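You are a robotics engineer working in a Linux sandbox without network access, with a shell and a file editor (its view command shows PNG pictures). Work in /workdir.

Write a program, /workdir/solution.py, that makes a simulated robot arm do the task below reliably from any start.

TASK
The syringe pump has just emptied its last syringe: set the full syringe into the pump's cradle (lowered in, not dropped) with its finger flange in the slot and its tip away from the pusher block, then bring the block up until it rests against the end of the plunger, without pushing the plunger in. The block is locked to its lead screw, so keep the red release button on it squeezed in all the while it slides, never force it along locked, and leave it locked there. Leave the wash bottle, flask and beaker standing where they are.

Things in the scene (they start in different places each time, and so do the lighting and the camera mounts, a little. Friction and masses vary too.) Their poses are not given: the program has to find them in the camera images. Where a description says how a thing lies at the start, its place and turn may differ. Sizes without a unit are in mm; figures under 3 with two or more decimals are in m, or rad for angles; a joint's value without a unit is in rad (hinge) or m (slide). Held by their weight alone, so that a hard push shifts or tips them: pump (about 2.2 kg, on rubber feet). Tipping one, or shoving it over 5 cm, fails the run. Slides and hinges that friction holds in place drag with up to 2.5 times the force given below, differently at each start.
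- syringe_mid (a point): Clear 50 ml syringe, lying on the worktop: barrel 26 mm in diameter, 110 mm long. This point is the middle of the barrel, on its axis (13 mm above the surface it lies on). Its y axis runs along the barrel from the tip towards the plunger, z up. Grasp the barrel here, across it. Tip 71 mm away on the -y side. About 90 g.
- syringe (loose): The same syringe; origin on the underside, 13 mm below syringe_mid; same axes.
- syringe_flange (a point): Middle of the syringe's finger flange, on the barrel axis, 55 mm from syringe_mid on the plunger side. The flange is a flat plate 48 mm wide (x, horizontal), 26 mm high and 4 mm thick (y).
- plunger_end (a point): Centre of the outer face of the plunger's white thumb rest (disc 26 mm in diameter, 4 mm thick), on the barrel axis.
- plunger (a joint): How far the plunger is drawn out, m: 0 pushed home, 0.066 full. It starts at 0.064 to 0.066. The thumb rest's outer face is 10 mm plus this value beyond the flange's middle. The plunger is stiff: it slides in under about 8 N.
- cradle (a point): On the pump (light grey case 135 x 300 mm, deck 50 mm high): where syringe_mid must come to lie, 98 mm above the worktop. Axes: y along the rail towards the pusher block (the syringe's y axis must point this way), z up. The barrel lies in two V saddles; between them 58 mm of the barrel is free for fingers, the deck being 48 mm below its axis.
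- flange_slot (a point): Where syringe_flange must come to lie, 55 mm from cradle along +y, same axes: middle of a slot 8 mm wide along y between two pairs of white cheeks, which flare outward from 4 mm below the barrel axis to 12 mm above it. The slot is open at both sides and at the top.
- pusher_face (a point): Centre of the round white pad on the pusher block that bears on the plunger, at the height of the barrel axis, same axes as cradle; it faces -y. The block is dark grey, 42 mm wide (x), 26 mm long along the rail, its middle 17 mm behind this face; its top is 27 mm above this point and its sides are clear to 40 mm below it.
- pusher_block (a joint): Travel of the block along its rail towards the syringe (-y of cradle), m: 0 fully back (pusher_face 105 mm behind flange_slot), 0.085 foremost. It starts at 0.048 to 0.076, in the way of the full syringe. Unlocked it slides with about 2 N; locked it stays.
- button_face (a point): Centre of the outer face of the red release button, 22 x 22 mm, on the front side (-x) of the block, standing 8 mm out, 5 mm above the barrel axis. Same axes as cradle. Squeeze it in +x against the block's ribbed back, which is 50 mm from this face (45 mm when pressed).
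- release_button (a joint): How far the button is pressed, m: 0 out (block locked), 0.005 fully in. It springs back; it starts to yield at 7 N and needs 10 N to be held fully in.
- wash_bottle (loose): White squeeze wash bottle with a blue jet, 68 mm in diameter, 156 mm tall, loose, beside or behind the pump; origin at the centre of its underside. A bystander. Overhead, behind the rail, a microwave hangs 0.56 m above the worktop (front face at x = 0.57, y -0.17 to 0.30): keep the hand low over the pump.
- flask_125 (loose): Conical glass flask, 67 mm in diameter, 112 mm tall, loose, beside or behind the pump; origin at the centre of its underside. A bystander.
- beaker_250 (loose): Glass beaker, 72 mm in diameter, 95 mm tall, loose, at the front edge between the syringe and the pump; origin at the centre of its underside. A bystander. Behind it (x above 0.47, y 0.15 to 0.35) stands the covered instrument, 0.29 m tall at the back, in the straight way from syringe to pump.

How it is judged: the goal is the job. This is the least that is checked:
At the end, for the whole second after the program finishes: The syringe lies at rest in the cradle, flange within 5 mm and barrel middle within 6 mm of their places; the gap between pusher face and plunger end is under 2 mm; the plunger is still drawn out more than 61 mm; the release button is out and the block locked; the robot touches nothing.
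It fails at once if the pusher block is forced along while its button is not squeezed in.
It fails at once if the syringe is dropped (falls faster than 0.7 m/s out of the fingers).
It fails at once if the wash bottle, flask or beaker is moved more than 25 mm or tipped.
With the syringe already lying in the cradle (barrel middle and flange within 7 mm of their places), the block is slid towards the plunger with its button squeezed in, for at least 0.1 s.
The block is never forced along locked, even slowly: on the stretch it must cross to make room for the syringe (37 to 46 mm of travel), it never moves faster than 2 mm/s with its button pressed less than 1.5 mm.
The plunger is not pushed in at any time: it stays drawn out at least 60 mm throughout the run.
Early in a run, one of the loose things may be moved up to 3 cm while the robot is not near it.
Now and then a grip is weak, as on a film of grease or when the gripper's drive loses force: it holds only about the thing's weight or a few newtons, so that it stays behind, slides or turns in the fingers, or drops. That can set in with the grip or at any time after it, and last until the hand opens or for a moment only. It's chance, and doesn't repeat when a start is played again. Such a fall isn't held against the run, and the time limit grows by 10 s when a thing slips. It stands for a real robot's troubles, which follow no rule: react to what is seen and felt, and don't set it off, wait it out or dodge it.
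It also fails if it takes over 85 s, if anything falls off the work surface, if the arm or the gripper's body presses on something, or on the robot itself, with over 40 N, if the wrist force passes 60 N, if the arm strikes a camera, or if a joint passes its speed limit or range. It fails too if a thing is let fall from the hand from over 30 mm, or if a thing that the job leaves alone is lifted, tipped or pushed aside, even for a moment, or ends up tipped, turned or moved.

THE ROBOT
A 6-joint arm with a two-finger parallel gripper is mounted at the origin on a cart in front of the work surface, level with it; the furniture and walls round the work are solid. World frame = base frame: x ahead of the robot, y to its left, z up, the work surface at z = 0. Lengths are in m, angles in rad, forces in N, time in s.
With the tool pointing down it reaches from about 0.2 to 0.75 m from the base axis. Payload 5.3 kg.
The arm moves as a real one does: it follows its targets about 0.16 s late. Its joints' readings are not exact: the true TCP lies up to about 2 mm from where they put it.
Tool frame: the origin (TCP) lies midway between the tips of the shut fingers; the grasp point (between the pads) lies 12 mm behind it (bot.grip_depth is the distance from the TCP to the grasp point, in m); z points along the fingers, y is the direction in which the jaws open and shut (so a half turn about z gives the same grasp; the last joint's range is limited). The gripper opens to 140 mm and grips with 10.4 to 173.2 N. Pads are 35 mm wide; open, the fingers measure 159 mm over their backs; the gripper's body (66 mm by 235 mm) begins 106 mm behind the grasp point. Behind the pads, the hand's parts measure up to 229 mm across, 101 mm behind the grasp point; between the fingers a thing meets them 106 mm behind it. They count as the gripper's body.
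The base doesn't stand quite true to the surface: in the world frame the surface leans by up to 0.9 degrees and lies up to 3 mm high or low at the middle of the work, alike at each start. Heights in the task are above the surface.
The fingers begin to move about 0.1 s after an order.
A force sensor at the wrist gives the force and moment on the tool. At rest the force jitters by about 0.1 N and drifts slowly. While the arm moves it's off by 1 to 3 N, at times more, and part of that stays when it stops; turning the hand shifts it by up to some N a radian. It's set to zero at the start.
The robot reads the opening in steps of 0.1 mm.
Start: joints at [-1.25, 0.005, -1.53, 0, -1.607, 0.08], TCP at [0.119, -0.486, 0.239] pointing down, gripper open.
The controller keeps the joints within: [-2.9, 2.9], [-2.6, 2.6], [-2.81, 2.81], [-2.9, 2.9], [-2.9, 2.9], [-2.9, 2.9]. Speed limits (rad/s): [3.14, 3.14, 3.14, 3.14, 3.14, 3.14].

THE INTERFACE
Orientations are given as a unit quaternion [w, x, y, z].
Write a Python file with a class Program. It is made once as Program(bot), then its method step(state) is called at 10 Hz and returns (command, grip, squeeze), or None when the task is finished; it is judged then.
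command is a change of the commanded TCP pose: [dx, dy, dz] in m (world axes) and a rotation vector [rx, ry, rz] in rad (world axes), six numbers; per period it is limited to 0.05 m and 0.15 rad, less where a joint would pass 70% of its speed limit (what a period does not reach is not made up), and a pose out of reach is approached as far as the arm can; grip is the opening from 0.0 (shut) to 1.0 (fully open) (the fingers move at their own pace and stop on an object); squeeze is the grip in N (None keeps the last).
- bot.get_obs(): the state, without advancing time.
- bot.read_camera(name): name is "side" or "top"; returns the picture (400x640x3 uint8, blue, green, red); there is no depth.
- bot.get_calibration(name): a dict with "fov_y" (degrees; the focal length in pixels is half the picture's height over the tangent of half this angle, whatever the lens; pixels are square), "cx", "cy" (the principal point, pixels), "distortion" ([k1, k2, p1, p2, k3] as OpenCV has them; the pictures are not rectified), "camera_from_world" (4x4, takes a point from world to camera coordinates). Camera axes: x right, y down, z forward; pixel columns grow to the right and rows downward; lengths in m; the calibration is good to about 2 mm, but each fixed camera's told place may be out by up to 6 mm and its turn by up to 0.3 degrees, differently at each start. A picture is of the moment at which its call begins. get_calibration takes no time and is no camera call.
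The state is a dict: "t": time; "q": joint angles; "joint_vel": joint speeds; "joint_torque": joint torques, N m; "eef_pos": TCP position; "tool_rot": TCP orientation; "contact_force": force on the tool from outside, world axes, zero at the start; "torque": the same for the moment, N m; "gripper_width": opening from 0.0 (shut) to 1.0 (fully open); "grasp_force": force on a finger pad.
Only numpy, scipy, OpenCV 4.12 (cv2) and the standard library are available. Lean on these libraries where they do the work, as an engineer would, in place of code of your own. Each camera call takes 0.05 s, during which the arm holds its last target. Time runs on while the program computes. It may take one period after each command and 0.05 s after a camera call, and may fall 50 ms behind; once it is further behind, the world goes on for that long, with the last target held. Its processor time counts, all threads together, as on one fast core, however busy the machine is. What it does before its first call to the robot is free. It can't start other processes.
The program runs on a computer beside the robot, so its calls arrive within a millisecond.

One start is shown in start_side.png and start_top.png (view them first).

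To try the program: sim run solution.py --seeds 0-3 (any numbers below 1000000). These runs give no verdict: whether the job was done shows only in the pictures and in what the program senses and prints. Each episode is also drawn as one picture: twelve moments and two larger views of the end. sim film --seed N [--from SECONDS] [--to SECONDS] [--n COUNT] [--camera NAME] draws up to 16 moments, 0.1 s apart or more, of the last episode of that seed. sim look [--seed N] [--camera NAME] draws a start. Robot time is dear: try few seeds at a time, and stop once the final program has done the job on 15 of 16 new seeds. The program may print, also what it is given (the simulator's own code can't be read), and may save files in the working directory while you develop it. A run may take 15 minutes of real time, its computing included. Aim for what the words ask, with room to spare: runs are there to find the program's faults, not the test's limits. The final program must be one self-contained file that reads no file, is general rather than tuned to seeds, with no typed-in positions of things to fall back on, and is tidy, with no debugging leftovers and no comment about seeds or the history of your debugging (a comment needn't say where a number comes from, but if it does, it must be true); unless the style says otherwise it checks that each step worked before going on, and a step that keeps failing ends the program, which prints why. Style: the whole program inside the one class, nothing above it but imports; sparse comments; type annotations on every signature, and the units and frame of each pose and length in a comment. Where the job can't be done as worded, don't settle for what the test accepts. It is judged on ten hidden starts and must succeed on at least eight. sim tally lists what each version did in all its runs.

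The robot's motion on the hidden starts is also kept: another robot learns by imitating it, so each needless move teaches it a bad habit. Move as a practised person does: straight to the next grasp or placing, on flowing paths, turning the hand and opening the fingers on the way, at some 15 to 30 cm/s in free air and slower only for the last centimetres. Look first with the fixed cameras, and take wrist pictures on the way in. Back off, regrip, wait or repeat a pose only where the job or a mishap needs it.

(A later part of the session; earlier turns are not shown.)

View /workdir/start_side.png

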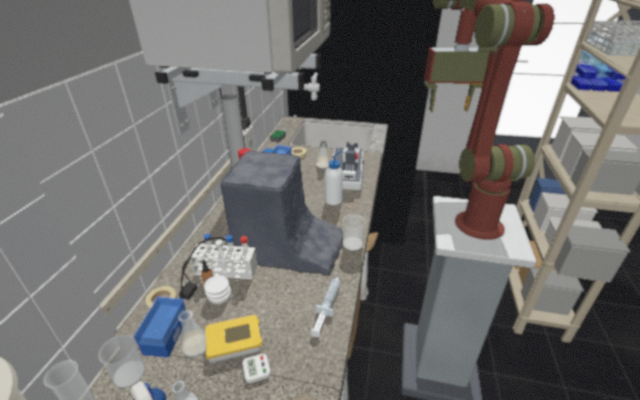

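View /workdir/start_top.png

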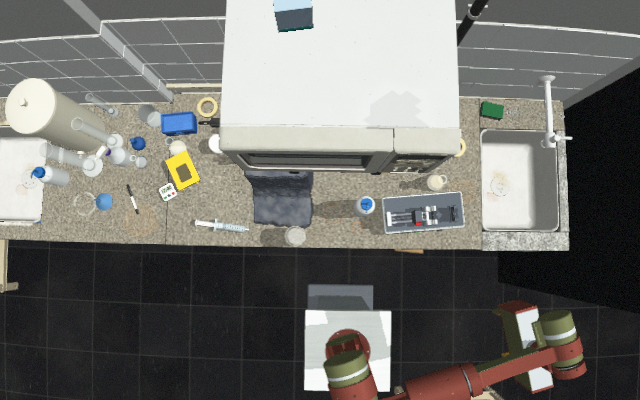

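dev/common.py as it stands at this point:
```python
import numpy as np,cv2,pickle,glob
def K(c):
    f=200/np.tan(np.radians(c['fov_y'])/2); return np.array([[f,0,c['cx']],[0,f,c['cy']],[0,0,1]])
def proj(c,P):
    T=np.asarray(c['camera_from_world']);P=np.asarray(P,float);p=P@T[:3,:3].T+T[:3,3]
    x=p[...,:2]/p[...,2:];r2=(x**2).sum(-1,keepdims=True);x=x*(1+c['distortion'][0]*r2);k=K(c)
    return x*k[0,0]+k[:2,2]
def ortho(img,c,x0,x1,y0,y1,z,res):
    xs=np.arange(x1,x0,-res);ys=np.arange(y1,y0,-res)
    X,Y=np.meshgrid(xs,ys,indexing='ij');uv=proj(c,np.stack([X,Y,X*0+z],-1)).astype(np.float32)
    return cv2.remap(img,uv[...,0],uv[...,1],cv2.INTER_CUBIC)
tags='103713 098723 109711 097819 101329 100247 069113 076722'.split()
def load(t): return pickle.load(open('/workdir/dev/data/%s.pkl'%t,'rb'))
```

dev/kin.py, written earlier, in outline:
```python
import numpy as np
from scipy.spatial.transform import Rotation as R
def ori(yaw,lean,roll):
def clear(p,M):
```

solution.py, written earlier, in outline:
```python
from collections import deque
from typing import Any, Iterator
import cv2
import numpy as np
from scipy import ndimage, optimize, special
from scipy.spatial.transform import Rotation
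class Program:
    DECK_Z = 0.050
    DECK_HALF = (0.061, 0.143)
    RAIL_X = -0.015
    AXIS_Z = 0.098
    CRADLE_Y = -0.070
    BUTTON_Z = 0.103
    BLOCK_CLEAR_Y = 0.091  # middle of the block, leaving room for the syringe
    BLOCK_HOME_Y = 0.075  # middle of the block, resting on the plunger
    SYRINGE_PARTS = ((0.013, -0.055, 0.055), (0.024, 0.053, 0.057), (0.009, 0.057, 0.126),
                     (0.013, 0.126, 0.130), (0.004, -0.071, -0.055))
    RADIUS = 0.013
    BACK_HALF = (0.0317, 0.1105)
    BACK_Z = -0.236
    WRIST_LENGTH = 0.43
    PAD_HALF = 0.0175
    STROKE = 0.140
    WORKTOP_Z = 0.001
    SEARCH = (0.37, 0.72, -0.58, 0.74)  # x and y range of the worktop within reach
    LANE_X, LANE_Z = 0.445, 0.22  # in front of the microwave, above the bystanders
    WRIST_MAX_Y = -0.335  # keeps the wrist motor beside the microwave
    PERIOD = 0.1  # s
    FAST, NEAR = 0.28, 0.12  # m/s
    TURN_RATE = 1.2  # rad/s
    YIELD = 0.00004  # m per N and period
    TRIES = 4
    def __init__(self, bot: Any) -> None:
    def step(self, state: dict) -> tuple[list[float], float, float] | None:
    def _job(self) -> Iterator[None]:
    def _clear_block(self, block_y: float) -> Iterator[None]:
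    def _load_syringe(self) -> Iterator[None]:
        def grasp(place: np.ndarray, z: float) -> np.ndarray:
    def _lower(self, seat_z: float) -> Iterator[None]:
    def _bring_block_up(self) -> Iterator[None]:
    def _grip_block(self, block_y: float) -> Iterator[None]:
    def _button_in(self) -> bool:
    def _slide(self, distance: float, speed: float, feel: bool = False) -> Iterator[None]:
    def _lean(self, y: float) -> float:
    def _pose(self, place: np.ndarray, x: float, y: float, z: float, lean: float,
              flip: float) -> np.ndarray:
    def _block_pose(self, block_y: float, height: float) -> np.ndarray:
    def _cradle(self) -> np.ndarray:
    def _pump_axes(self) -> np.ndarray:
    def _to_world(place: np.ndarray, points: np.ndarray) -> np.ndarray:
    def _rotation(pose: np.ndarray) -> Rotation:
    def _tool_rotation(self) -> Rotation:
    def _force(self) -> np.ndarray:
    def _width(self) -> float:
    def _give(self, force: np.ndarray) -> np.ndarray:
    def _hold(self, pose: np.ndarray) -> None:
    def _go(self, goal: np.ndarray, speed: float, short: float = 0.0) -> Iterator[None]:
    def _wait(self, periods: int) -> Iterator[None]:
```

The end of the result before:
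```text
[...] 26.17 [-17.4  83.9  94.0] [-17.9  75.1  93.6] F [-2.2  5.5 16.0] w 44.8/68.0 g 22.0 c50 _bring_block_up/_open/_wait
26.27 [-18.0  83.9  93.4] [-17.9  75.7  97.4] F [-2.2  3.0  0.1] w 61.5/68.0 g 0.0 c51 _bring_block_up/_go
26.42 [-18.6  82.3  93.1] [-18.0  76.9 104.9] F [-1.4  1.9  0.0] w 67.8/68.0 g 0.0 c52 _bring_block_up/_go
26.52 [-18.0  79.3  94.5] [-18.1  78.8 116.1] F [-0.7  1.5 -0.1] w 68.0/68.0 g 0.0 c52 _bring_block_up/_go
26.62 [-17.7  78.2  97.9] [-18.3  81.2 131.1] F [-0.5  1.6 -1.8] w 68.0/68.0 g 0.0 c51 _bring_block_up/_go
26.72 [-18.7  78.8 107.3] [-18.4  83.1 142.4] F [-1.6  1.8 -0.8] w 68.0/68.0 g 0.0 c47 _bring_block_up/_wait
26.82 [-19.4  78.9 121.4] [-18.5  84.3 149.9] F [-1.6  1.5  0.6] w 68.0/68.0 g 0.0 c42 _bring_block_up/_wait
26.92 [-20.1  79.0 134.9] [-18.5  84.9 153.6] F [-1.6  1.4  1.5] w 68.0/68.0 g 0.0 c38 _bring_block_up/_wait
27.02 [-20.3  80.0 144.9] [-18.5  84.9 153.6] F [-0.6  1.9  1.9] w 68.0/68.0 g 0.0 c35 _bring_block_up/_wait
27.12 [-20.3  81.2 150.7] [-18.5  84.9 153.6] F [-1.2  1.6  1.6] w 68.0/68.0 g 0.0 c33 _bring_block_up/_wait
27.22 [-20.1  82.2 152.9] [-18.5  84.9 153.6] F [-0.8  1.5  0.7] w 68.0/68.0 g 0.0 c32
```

```bash
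cd /workdir/dev; cat >> kin.py <<'E'
def fk(q):
    Rz=lambda a:R.from_euler('z',a).as_matrix();Ry=lambda a:R.from_euler('y',a).as_matrix()
    A=Rz(q[0]);B=A@Ry(q[1]);C=B@Ry(-q[2]);Dm=C@Rz(q[3]);E=Dm@Ry(-q[4]);F=E@Rz(q[5])
    return np.array([0,0,.25285])+A@[0,-.04003,0]+B@[0,0,.39754]+C@[0,0,.49664]+E@[0,0,.42969],F
E
cat > j1.py <<'E'
from common import *
import sys;sys.path.insert(0,'..')
from solution import Program as P
from kin import *
from scipy.optimize import least_squares
np.set_printoptions(precision=1,suppress=True,linewidth=220,floatmode='fixed',sign=' ')
D=pickle.load(open('logs/%s.pkl'%sys.argv[1],'rb'));L=D['log']
for i in (0,50,100,200):
    st=L[i]['st'];p,F=fk(st['q']);print((p-st['eef_pos'])*1e3,(F.T@R.from_quat(st['tool_rot'],scalar_first=True).as_matrix()).ravel())
for i,l in enumerate(L):
    st=l['st']
    if any(a<=st['t']<=b for a,b in eval(sys.argv[2])):
        s=L[i-1]['sent'];Rm=R.from_quat(st['tool_rot'],scalar_first=True);er=(P._rotation(s)*Rm.inv());p0,F0=fk(st['q'])
        def f(q):
            p,F=fk(q);return np.r_[p-p0-(s[:3]-st['eef_pos']),(R.from_matrix(F@F0.T)*er.inv()).as_rotvec()]
        q=least_squares(f,st['q']).x
        print('%.2f'%st['t'],'dq',(q-st['q'])*1e3,'rot',er.as_rotvec()*1e3,'tau',st['joint_torque'],'F',st['contact_force'],'M',st['torque']*10)
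E
python3 j1.py 098723 '[(3.1,6),(19.8,22),(25.5,27.3)]'
```

```text
[ 0.0 -0.0  0.0] [-1.0 -0.0 -0.0  0.0 -1.0  0.0 -0.0  0.0  1.0]
[ 2.1 -4.2 17.8] [-1.0  0.0 -0.0  0.0 -1.0  0.0 -0.0  0.0  1.0]
[-0.3 -0.4 -1.7] [-1.0 -0.0  0.0  0.0 -1.0  0.0  0.0 -0.0  1.0]
[ 2.2 -4.2 17.7] [-1.0  0.0  0.0 -0.0 -1.0  0.0  0.0  0.0  1.0]
3.15 dq [ 0.6  0.1 -2.3 -2.5  2.4 -0.8] rot [-2.2  1.0  1.0] tau [  8.9 -29.8  16.1  -0.8   2.3  -0.7] F [ 0.3  0.3 -0.8] M [-10.2  -2.5   0.1]
3.25 dq [ 0.6  0.0 -1.6 -2.5  1.4 -0.3] rot [-2.1  1.3  0.9] tau [  9.2 -29.4  15.8  -1.6   2.2  -0.7] F [ 0.5  0.1 -0.8] M [-10.1  -2.5   0.2]
3.35 dq [ 0.6  0.0 -1.3 -2.5  1.0 -0.2] rot [-2.0  1.5  0.9] tau [  9.5 -29.3  15.7  -2.4   2.3  -0.7] F [ 0.1 -0.1 -0.6] M [-10.0  -2.5   0.1]
3.45 dq [ 0.6 -0.0 -1.2 -2.5  0.9 -0.1] rot [-2.0  1.5  0.8] tau [  9.7 -29.3  15.7  -3.3   2.3  -0.7] F [ 0.1  0.2 -0.5] M [-10.0  -2.5   0.1]
3.55 dq [ 0.6 -0.0 -0.9 -1.3  1.2 -0.1] rot [-1.2  0.4  0.6] tau [ 10.0 -28.9  16.8  -2.7   2.4  -0.7] F [-3.3  1.5  1.9] M [-4.0  8.4  3.3]
3.65 dq [ 0.5 -0.2 -1.1 -0.7  1.4 -0.3] rot [-0.8 -0.1  0.5] tau [ 10.0 -29.2  16.5  -2.5   2.4  -0.8] F [-4.5  1.8  6.3] M [  0.9  13.4   4.0]
3.75 dq [-0.1 -0.4 -1.6 -0.8  0.8 -0.4] rot [-0.5  0.6  0.2] tau [  7.7 -30.0  15.8  -2.5   2.0  -0.8] F [ 4.1 -0.3  6.5] M [-3.8 -6.2 -5.3]
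3.85 dq [-0.6 -0.2 -1.4 -0.9 -0.4 -0.3] rot [ 0.0  1.7  0.0] tau [  6.5 -30.2  15.6  -2.5   1.2  -0.8] F [  8.1   1.1  10.4] M [  3.6 -15.7 -10.4]
3.95 dq [-0.9  0.4 -0.7 -1.0 -1.6  0.0] rot [ 0.5  2.7 -0.2] tau [  5.5 -29.0  16.5  -2.5   0.4  -0.8] F [ 12.1   1.5  15.0] M [  9.8 -24.8 -15.1]
4.05 dq [-0.8  1.3  0.4 -0.9 -2.3  0.5] rot [ 0.8  3.2 -0.4] tau [  6.0 -26.8  18.4  -2.4  -0.0  -0.7] F [ 13.2   0.3  17.5] M [  9.6 -27.2 -16.8]
4.15 dq [-0.5  2.2  1.7 -0.7 -2.5  1.0] rot [ 0.8  3.1 -0.5] tau [  6.5 -24.0  21.0  -2.3  -0.1  -0.6] F [12.6 -0.2 17.6] M [  8.6 -25.4 -16.0]
4.25 dq [-0.4  3.0  2.9 -0.5 -2.6  1.5] rot [ 0.8  3.1 -0.8] tau [  6.8 -21.2  23.7  -2.2  -0.3  -0.4] F [11.1 -0.7 17.7] M [  8.1 -22.1 -14.6]
4.35 dq [-0.2  3.7  3.9 -0.4 -2.7  1.9] rot [ 0.8  3.0 -1.0] tau [  7.2 -18.6  26.4  -2.1  -0.5  -0.2] F [ 9.6 -0.8 18.0] M [  7.5 -18.7 -13.4]
4.45 dq [-0.1  4.1  4.4 -0.2 -2.7  2.2] rot [ 0.8  2.9 -1.2] tau [  7.8 -19.7  26.6  -2.0  -0.6  -0.0] F [ 5.5 -0.7 18.8] M [ 9.1 -8.7 -9.1]
4.55 dq [  5.8  -6.5 -10.5   1.8   3.5   6.8] rot [ 1.0  2.8 -1.7] tau [ 11.4 -32.8  16.4  -1.5   0.5   0.5] F [ 1.0 -3.3 21.2] M [ 5.7  3.2 -4.0]
4.65 dq [  9.5 -16.1 -23.0   3.5   9.6   8.5] rot [ 0.5  0.3 -2.0] tau [ 13.0 -50.5   3.6  -0.5   3.9   0.4] F [-0.6 -5.1 34.1] M [16.7 10.8 -0.9]
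4.75 dq [ 10.1 -19.7 -28.0   5.1  12.7   9.2] rot [ 0.9 -1.3 -3.3] tau [  9.9 -47.5   2.1   0.9   4.6   0.4] F [ 4.0 -2.8 33.5] M [19.2 -1.4 -6.9]
4.85 dq [ 10.3 -20.2 -29.1   6.9  12.8   9.5] rot [ 2.7 -1.5 -3.9] tau [  9.4 -45.7   1.5   2.3   4.3   0.4] F [ 5.3 -2.8 34.5] M [21.4 -4.6 -8.6]
4.95 dq [ 10.4 -20.0 -28.9   7.2  12.9   9.8] rot [ 2.9 -1.6 -4.0] tau [  9.7 -45.8   2.1   1.9   4.5   0.4] F [ 3.6 -3.4 33.3] M [20.5 -2.1 -7.6]
5.05 dq [ 10.6 -20.0 -28.6   7.2  13.0   9.9] rot [ 2.8 -1.8 -4.1] tau [  9.9 -45.3   2.1   2.0   4.7   0.4] F [ 2.9 -2.9 33.8] M [20.5 -1.3 -7.3]
5.15 dq [ 10.7 -19.9 -28.4   7.4  13.0  10.0] rot [ 2.8 -2.0 -4.2] tau [ 10.0 -44.9   2.1   2.0   4.8   0.4] F [ 3.3 -3.1 34.3] M [20.4 -0.8 -6.9]
5.25 dq [  4.6 -11.0 -16.1   5.6   8.2   5.6] rot [ 2.6 -2.1 -4.4] tau [  8.3 -43.2   3.5   1.8   4.8   0.3] F [ 2.6 -1.7 32.5] M [20.4  0.1 -6.7]
5.35 dq [  1.7  -6.9 -10.4   4.8   5.9   3.6] rot [ 2.5 -2.2 -4.6] tau [  9.0 -43.5   3.1   1.9   4.8   0.4] F [ 2.7 -2.8 33.6] M [20.6  0.2 -6.7]
5.45 dq [ 0.9 -5.5 -8.6  4.6  5.1  2.9] rot [ 2.6 -2.1 -4.5] tau [  9.5 -43.8   2.7   2.0   4.8   0.4] F [ 2.8 -3.0 33.9] M [20.6  0.0 -6.8]
5.55 dq [ 0.7 -5.1 -8.0  4.6  4.8  2.7] rot [ 2.7 -2.1 -4.4] tau [  9.7 -43.9   2.6   2.0   4.8   0.4] F [ 2.9 -2.9 34.0] M [20.7 -0.1 -6.8]
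5.65 dq [ 0.3 -5.2 -2.8  4.8  2.5  2.9] rot [ 1.7 -5.0 -4.2] tau [  8.1 -44.9  16.7   2.1   2.0   0.4] F [ 0.1 -0.1 -1.5] M [-10.2  -2.7   0.1]
5.80 dq [-0.2 -8.1  5.3  5.0 -8.0  4.6] rot [ 1.8 -5.7 -2.9] tau [  7.5 -60.8  20.3   4.5   0.3   0.8] F [ 0.2 -0.3 -0.4] M [-10.1  -2.7   0.1]
5.90 dq [ -1.0 -12.6  19.5   4.7 -26.8   7.9] rot [ 2.0 -5.7 -0.3] tau [  5.7 -69.1  39.5   4.9  -7.5   0.8] F [ 0.9 -0.4 -2.9] M [-11.7  -4.2  -0.5]
6.00 dq [ -2.2 -14.9  33.1   3.1 -39.6  11.8] rot [-1.0 -7.0 -0.2] tau [  2.5 -69.9  40.4   4.5  -6.7   0.8] F [-0.9 -0.6 -2.0] M [-10.5  -2.5   0.2]
19.87 dq [ 0.4 -0.0 -1.6  0.6  1.1 -0.1] rot [ 0.7  0.2  0.0] tau [  7.9 -27.0  15.8   4.4  -6.0  -0.8] F [-1.2  1.3  0.0] M [-9.7 -2.3  0.2]
19.97 dq [ 0.4 -0.1 -1.4  0.3  1.1 -0.0] rot [ 0.4  0.1  0.0] tau [  8.0 -26.9  15.7   4.4  -6.1  -0.8] F [-1.2  1.4  0.3] M [-9.7 -2.4  0.3]
20.07 dq [ 0.4 -0.1 -1.3  0.2  1.1 -0.0] rot [ 0.2  0.1  0.0] tau [  8.0 -26.9  15.7   4.4  -6.1  -0.8] F [-1.4  1.2  0.3] M [-9.7 -2.4  0.3]
20.17 dq [ 0.4 -0.1 -1.2  0.2  1.1 -0.0] rot [ 0.1  0.1  0.0] tau [  8.0 -26.9  15.7   4.4  -6.0  -0.8] F [-1.3  1.4  0.1] M [-9.7 -2.4  0.4]
20.27 dq [ 0.4 -0.1 -1.2  0.1  1.3 -0.1] rot [ 0.0 -0.1  0.0] tau [  8.1 -26.8  15.7   4.4  -5.8  -0.8] F [ 1.3  0.0  0.3] M [-13.2  -5.8  -2.6]
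20.37 dq [ 0.4  0.0 -1.0 -0.9  0.9 -0.0] rot [-0.8  0.6  0.3] tau [  8.1 -26.7  15.8   3.5  -5.9  -0.8] F [ 6.7 -0.1 -2.7] M [-17.2 -19.1  -8.0]
20.47 dq [ 0.6  0.5 -0.2 -1.3  0.8  0.3] rot [-1.2  0.7  0.3] tau [  8.4 -25.6  16.6   3.3  -5.9  -0.7] F [ 6.5  1.9 -3.0] M [-13.2 -18.4  -6.5]
20.57 dq [ 0.4  1.0  0.5 -1.7  0.6  0.6] rot [-1.6  0.9 -0.1] tau [  7.0 -25.8  18.0   3.0  -6.0  -0.7] F [ 6.7  1.0 -3.5] M [-16.1 -19.4  -5.8]
20.67 dq [ 0.2  1.2  1.2 -1.7  0.5  0.9] rot [-1.8  0.7 -0.4] tau [  7.0 -24.4  19.6   3.1  -6.0  -0.5] F [ 8.6  0.2  3.5] M [-10.4 -22.1  -7.4]
20.77 dq [ 0.3  1.7  2.0 -1.6  0.4  1.3] rot [-1.9  0.6 -0.7] tau [  7.1 -22.8  21.5   3.1  -6.1  -0.4] F [ 8.1  0.1  7.1] M [ -6.8 -20.5  -7.3]
20.87 dq [ 0.4  2.2  2.9 -1.5  0.4  1.6] rot [-1.9  0.5 -0.9] tau [  7.4 -21.1  23.4   3.2  -6.2  -0.3] F [ 7.0 -0.3 10.6] M [ -3.6 -17.5  -6.2]
20.97 dq [ 0.4  2.7  3.6 -1.4  0.3  1.9] rot [-2.0  0.4 -1.1] tau [  7.6 -19.6  25.3   3.3  -6.3  -0.2] F [ 6.1 -0.3 13.9] M [ -0.4 -14.8  -5.2]
21.07 dq [ 0.5  3.1  4.2 -1.4  0.3  2.2] rot [-2.0  0.3 -1.2] tau [  8.0 -18.3  26.9   3.4  -6.4  -0.1] F [ 5.1 -0.6 16.9] M [  2.1 -12.1  -4.3]
21.17 dq [-1.3  5.8  8.0 -1.8 -0.9  1.0] rot [-2.3 -0.1 -1.5] tau [  6.3 -17.9  27.8   3.3  -6.1  -0.0] F [  3.9   0.3  16.5] M [ 3.9 -9.4 -3.2]
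21.27 dq [-3.0  6.9 10.0 -2.3 -0.4 -0.3] rot [-3.2 -1.5 -2.1] tau [  2.1 -18.3  28.8   3.0  -5.1  -0.3] F [  2.2   2.1  17.1] M [ 8.3 -5.4 -1.7]
21.37 dq [-4.9  7.2 10.9 -2.8  0.8 -1.6] rot [-4.4 -3.4 -3.1] tau [ -2.2 -18.5  30.0   2.6  -3.9  -0.7] F [-0.1  4.1 17.9] M [13.6 -1.0 -0.0]
21.47 dq [-6.7  7.2 11.5 -3.3  2.1 -1.8] rot [-5.7 -4.8 -5.0] tau [ -6.5 -18.9  31.3   2.3  -3.0  -0.7] F [-3.1  4.2 18.7] M [ 14.8   5.9   1.8]
21.57 dq [-7.0  5.0  9.1 -3.3  4.4 -1.2] rot [-6.8 -6.3 -6.6] tau [ -9.1 -19.1  31.8   2.0  -2.1  -0.8] F [-5.3  3.6 19.4] M [ 14.0  11.8   3.3]
21.67 dq [-7.4  3.8  7.8 -3.4  5.6 -1.0] rot [-7.4 -7.0 -7.5] tau [ -8.8 -19.1  32.4   1.8  -1.8  -0.9] F [-6.4  3.7 19.2] M [ 13.5  14.5   4.1]
21.77 dq [-7.2  3.3  7.2 -3.6  5.7 -1.0] rot [-7.6 -6.9 -7.4] tau [ -7.9 -19.1  32.2   1.7  -1.9  -0.9] F [-5.8  3.7 19.3] M [ 13.8  13.4   3.4]
21.87 dq [-7.2  3.2  7.0 -3.7  5.6 -0.9] rot [-7.6 -6.7 -7.4] tau [ -8.1 -19.1  32.1   1.6  -2.1  -0.9] F [-5.6  3.8 19.2] M [ 13.8  12.6   3.1]
21.97 dq [-7.2  3.1  6.9 -3.8  5.4 -0.9] rot [-7.6 -6.5 -7.3] tau [ -8.2 -19.1  32.0   1.4  -2.2  -0.9] F [-5.5  3.9 18.7] M [ 13.7  11.8   2.8]
25.57 dq [-7.5  3.1  7.9 -7.4  4.0 -0.8] rot [-10.6  -4.4  -6.5] tau [ -8.8 -20.7  32.3  -1.5  -2.9  -0.9] F [-3.4  4.6 16.2] M [ 10.7   8.5   1.4]
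25.67 dq [-7.6  3.1  7.9 -7.6  4.0 -0.8] rot [-10.7  -4.4  -6.6] tau [ -9.1 -20.7  32.4  -1.6  -2.9  -0.9] F [-3.2  5.0 16.2] M [ 11.7   8.3   1.2]
25.77 dq [-7.6  3.2  8.0 -7.6  4.0 -0.7] rot [-10.8  -4.4  -6.6] tau [ -9.1 -20.8  32.5  -1.7  -2.9  -0.9] F [-3.3  5.1 16.2] M [ 11.6   8.4   1.2]
25.87 dq [-7.6  3.2  8.1 -7.7  4.0 -0.7] rot [-10.9  -4.4  -6.6] tau [ -9.1 -20.9  32.5  -1.8  -2.9  -0.9] F [-3.4  5.2 16.1] M [ 11.5   8.6   1.4]
25.97 dq [-7.3  2.7  7.5 -7.7  4.3 -0.5] rot [-11.0  -4.3  -6.6] tau [ -8.9 -20.9  32.5  -1.8  -2.8  -0.9] F [-3.3  5.0 16.2] M [ 11.4   8.6   1.4]
26.07 dq [-7.2  2.5  7.2 -7.7  4.4 -0.4] rot [-11.0  -4.3  -6.6] tau [ -9.0 -20.9  32.5  -1.8  -2.8  -0.9] F [-3.3  4.8 16.1] M [ 11.3   8.7   1.4]
26.17 dq [-7.1  2.4  7.1 -7.7  4.4 -0.4] rot [-11.1  -4.3  -6.6] tau [ -9.0 -21.0  32.5  -1.8  -2.9  -0.9] F [-3.4  4.8 16.0] M [ 11.4   8.6   1.5]
26.27 dq [-6.5  1.4  7.3 -7.6  5.0  0.1] rot [-11.8  -5.7  -6.6] tau [ -8.2 -27.7  33.1  -2.0  -2.1  -0.7] F [-2.8  2.4  0.1] M [-8.9 -0.4  1.2]
26.42 dq [-4.2 -2.9  9.1 -5.6 -0.8  2.9] rot [-10.3  -6.2  -5.3] tau [ -7.8 -32.1  37.6  -3.1  -1.0  -0.5] F [-1.8  1.5  0.0] M [-9.8 -2.2  0.4]
26.52 dq [ -1.3  -9.3  10.9  -2.2 -12.4   8.3] rot [-6.0 -3.4 -4.4] tau [ -7.3 -50.5  37.5  -2.9  -5.0   0.6] F [-1.1  1.3 -0.1] M [-10.1  -2.1   0.5]
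26.62 dq [  1.2 -18.0  14.7  -0.3 -24.3  12.1] rot [-4.7 -4.1 -1.9] tau [ -7.0 -73.0  39.1  -3.0  -6.8   0.8] F [-0.9  1.4 -1.8] M [-10.9  -2.8   0.1]
26.72 dq [  3.8 -22.4  20.2   1.6 -31.7  15.5] rot [-4.5 -6.2 -0.3] tau [ -2.3 -71.2  39.1  -2.4  -6.6   0.8] F [-2.0  1.4 -0.8] M [-10.4  -2.5   0.4]
26.82 dq [  5.8 -18.5  18.6   3.1 -29.0  14.3] rot [-2.0 -4.7  1.8] tau [  4.3 -66.4  37.2  -1.1  -6.4   0.7] F [-1.9  1.1  0.6] M [-9.7 -2.4  0.4]
26.92 dq [  7.1 -12.3  13.6   4.3 -21.6  11.0] rot [ 0.9 -2.6  3.6] tau [  9.7 -63.8  36.2   0.6  -6.1   0.7] F [-1.9  1.0  1.5] M [-10.3  -2.0   0.6]
27.02 dq [  6.1  -6.8   7.7   4.8 -12.9   7.0] rot [ 3.0 -1.6  3.5] tau [  8.2 -63.0  36.1   2.5  -5.9   0.8] F [-1.0  1.8  1.9] M [-9.2 -2.2  0.3]
27.12 dq [ 4.0 -2.3  1.4  4.8 -3.7  2.7] rot [ 4.0 -1.4  2.3] tau [  7.9 -62.8  36.1   4.2  -5.8   0.7] F [-1.5  1.3  1.6] M [-9.1 -2.2  0.3]
27.22 dq [ 2.5 -0.7 -0.8  4.3 -0.2  0.9] rot [ 3.9 -1.4  1.3] tau [  8.2 -64.3  36.9   4.7  -5.9   0.8] F [-1.1  1.3  0.7] M [-9.6 -2.2  0.5]
```

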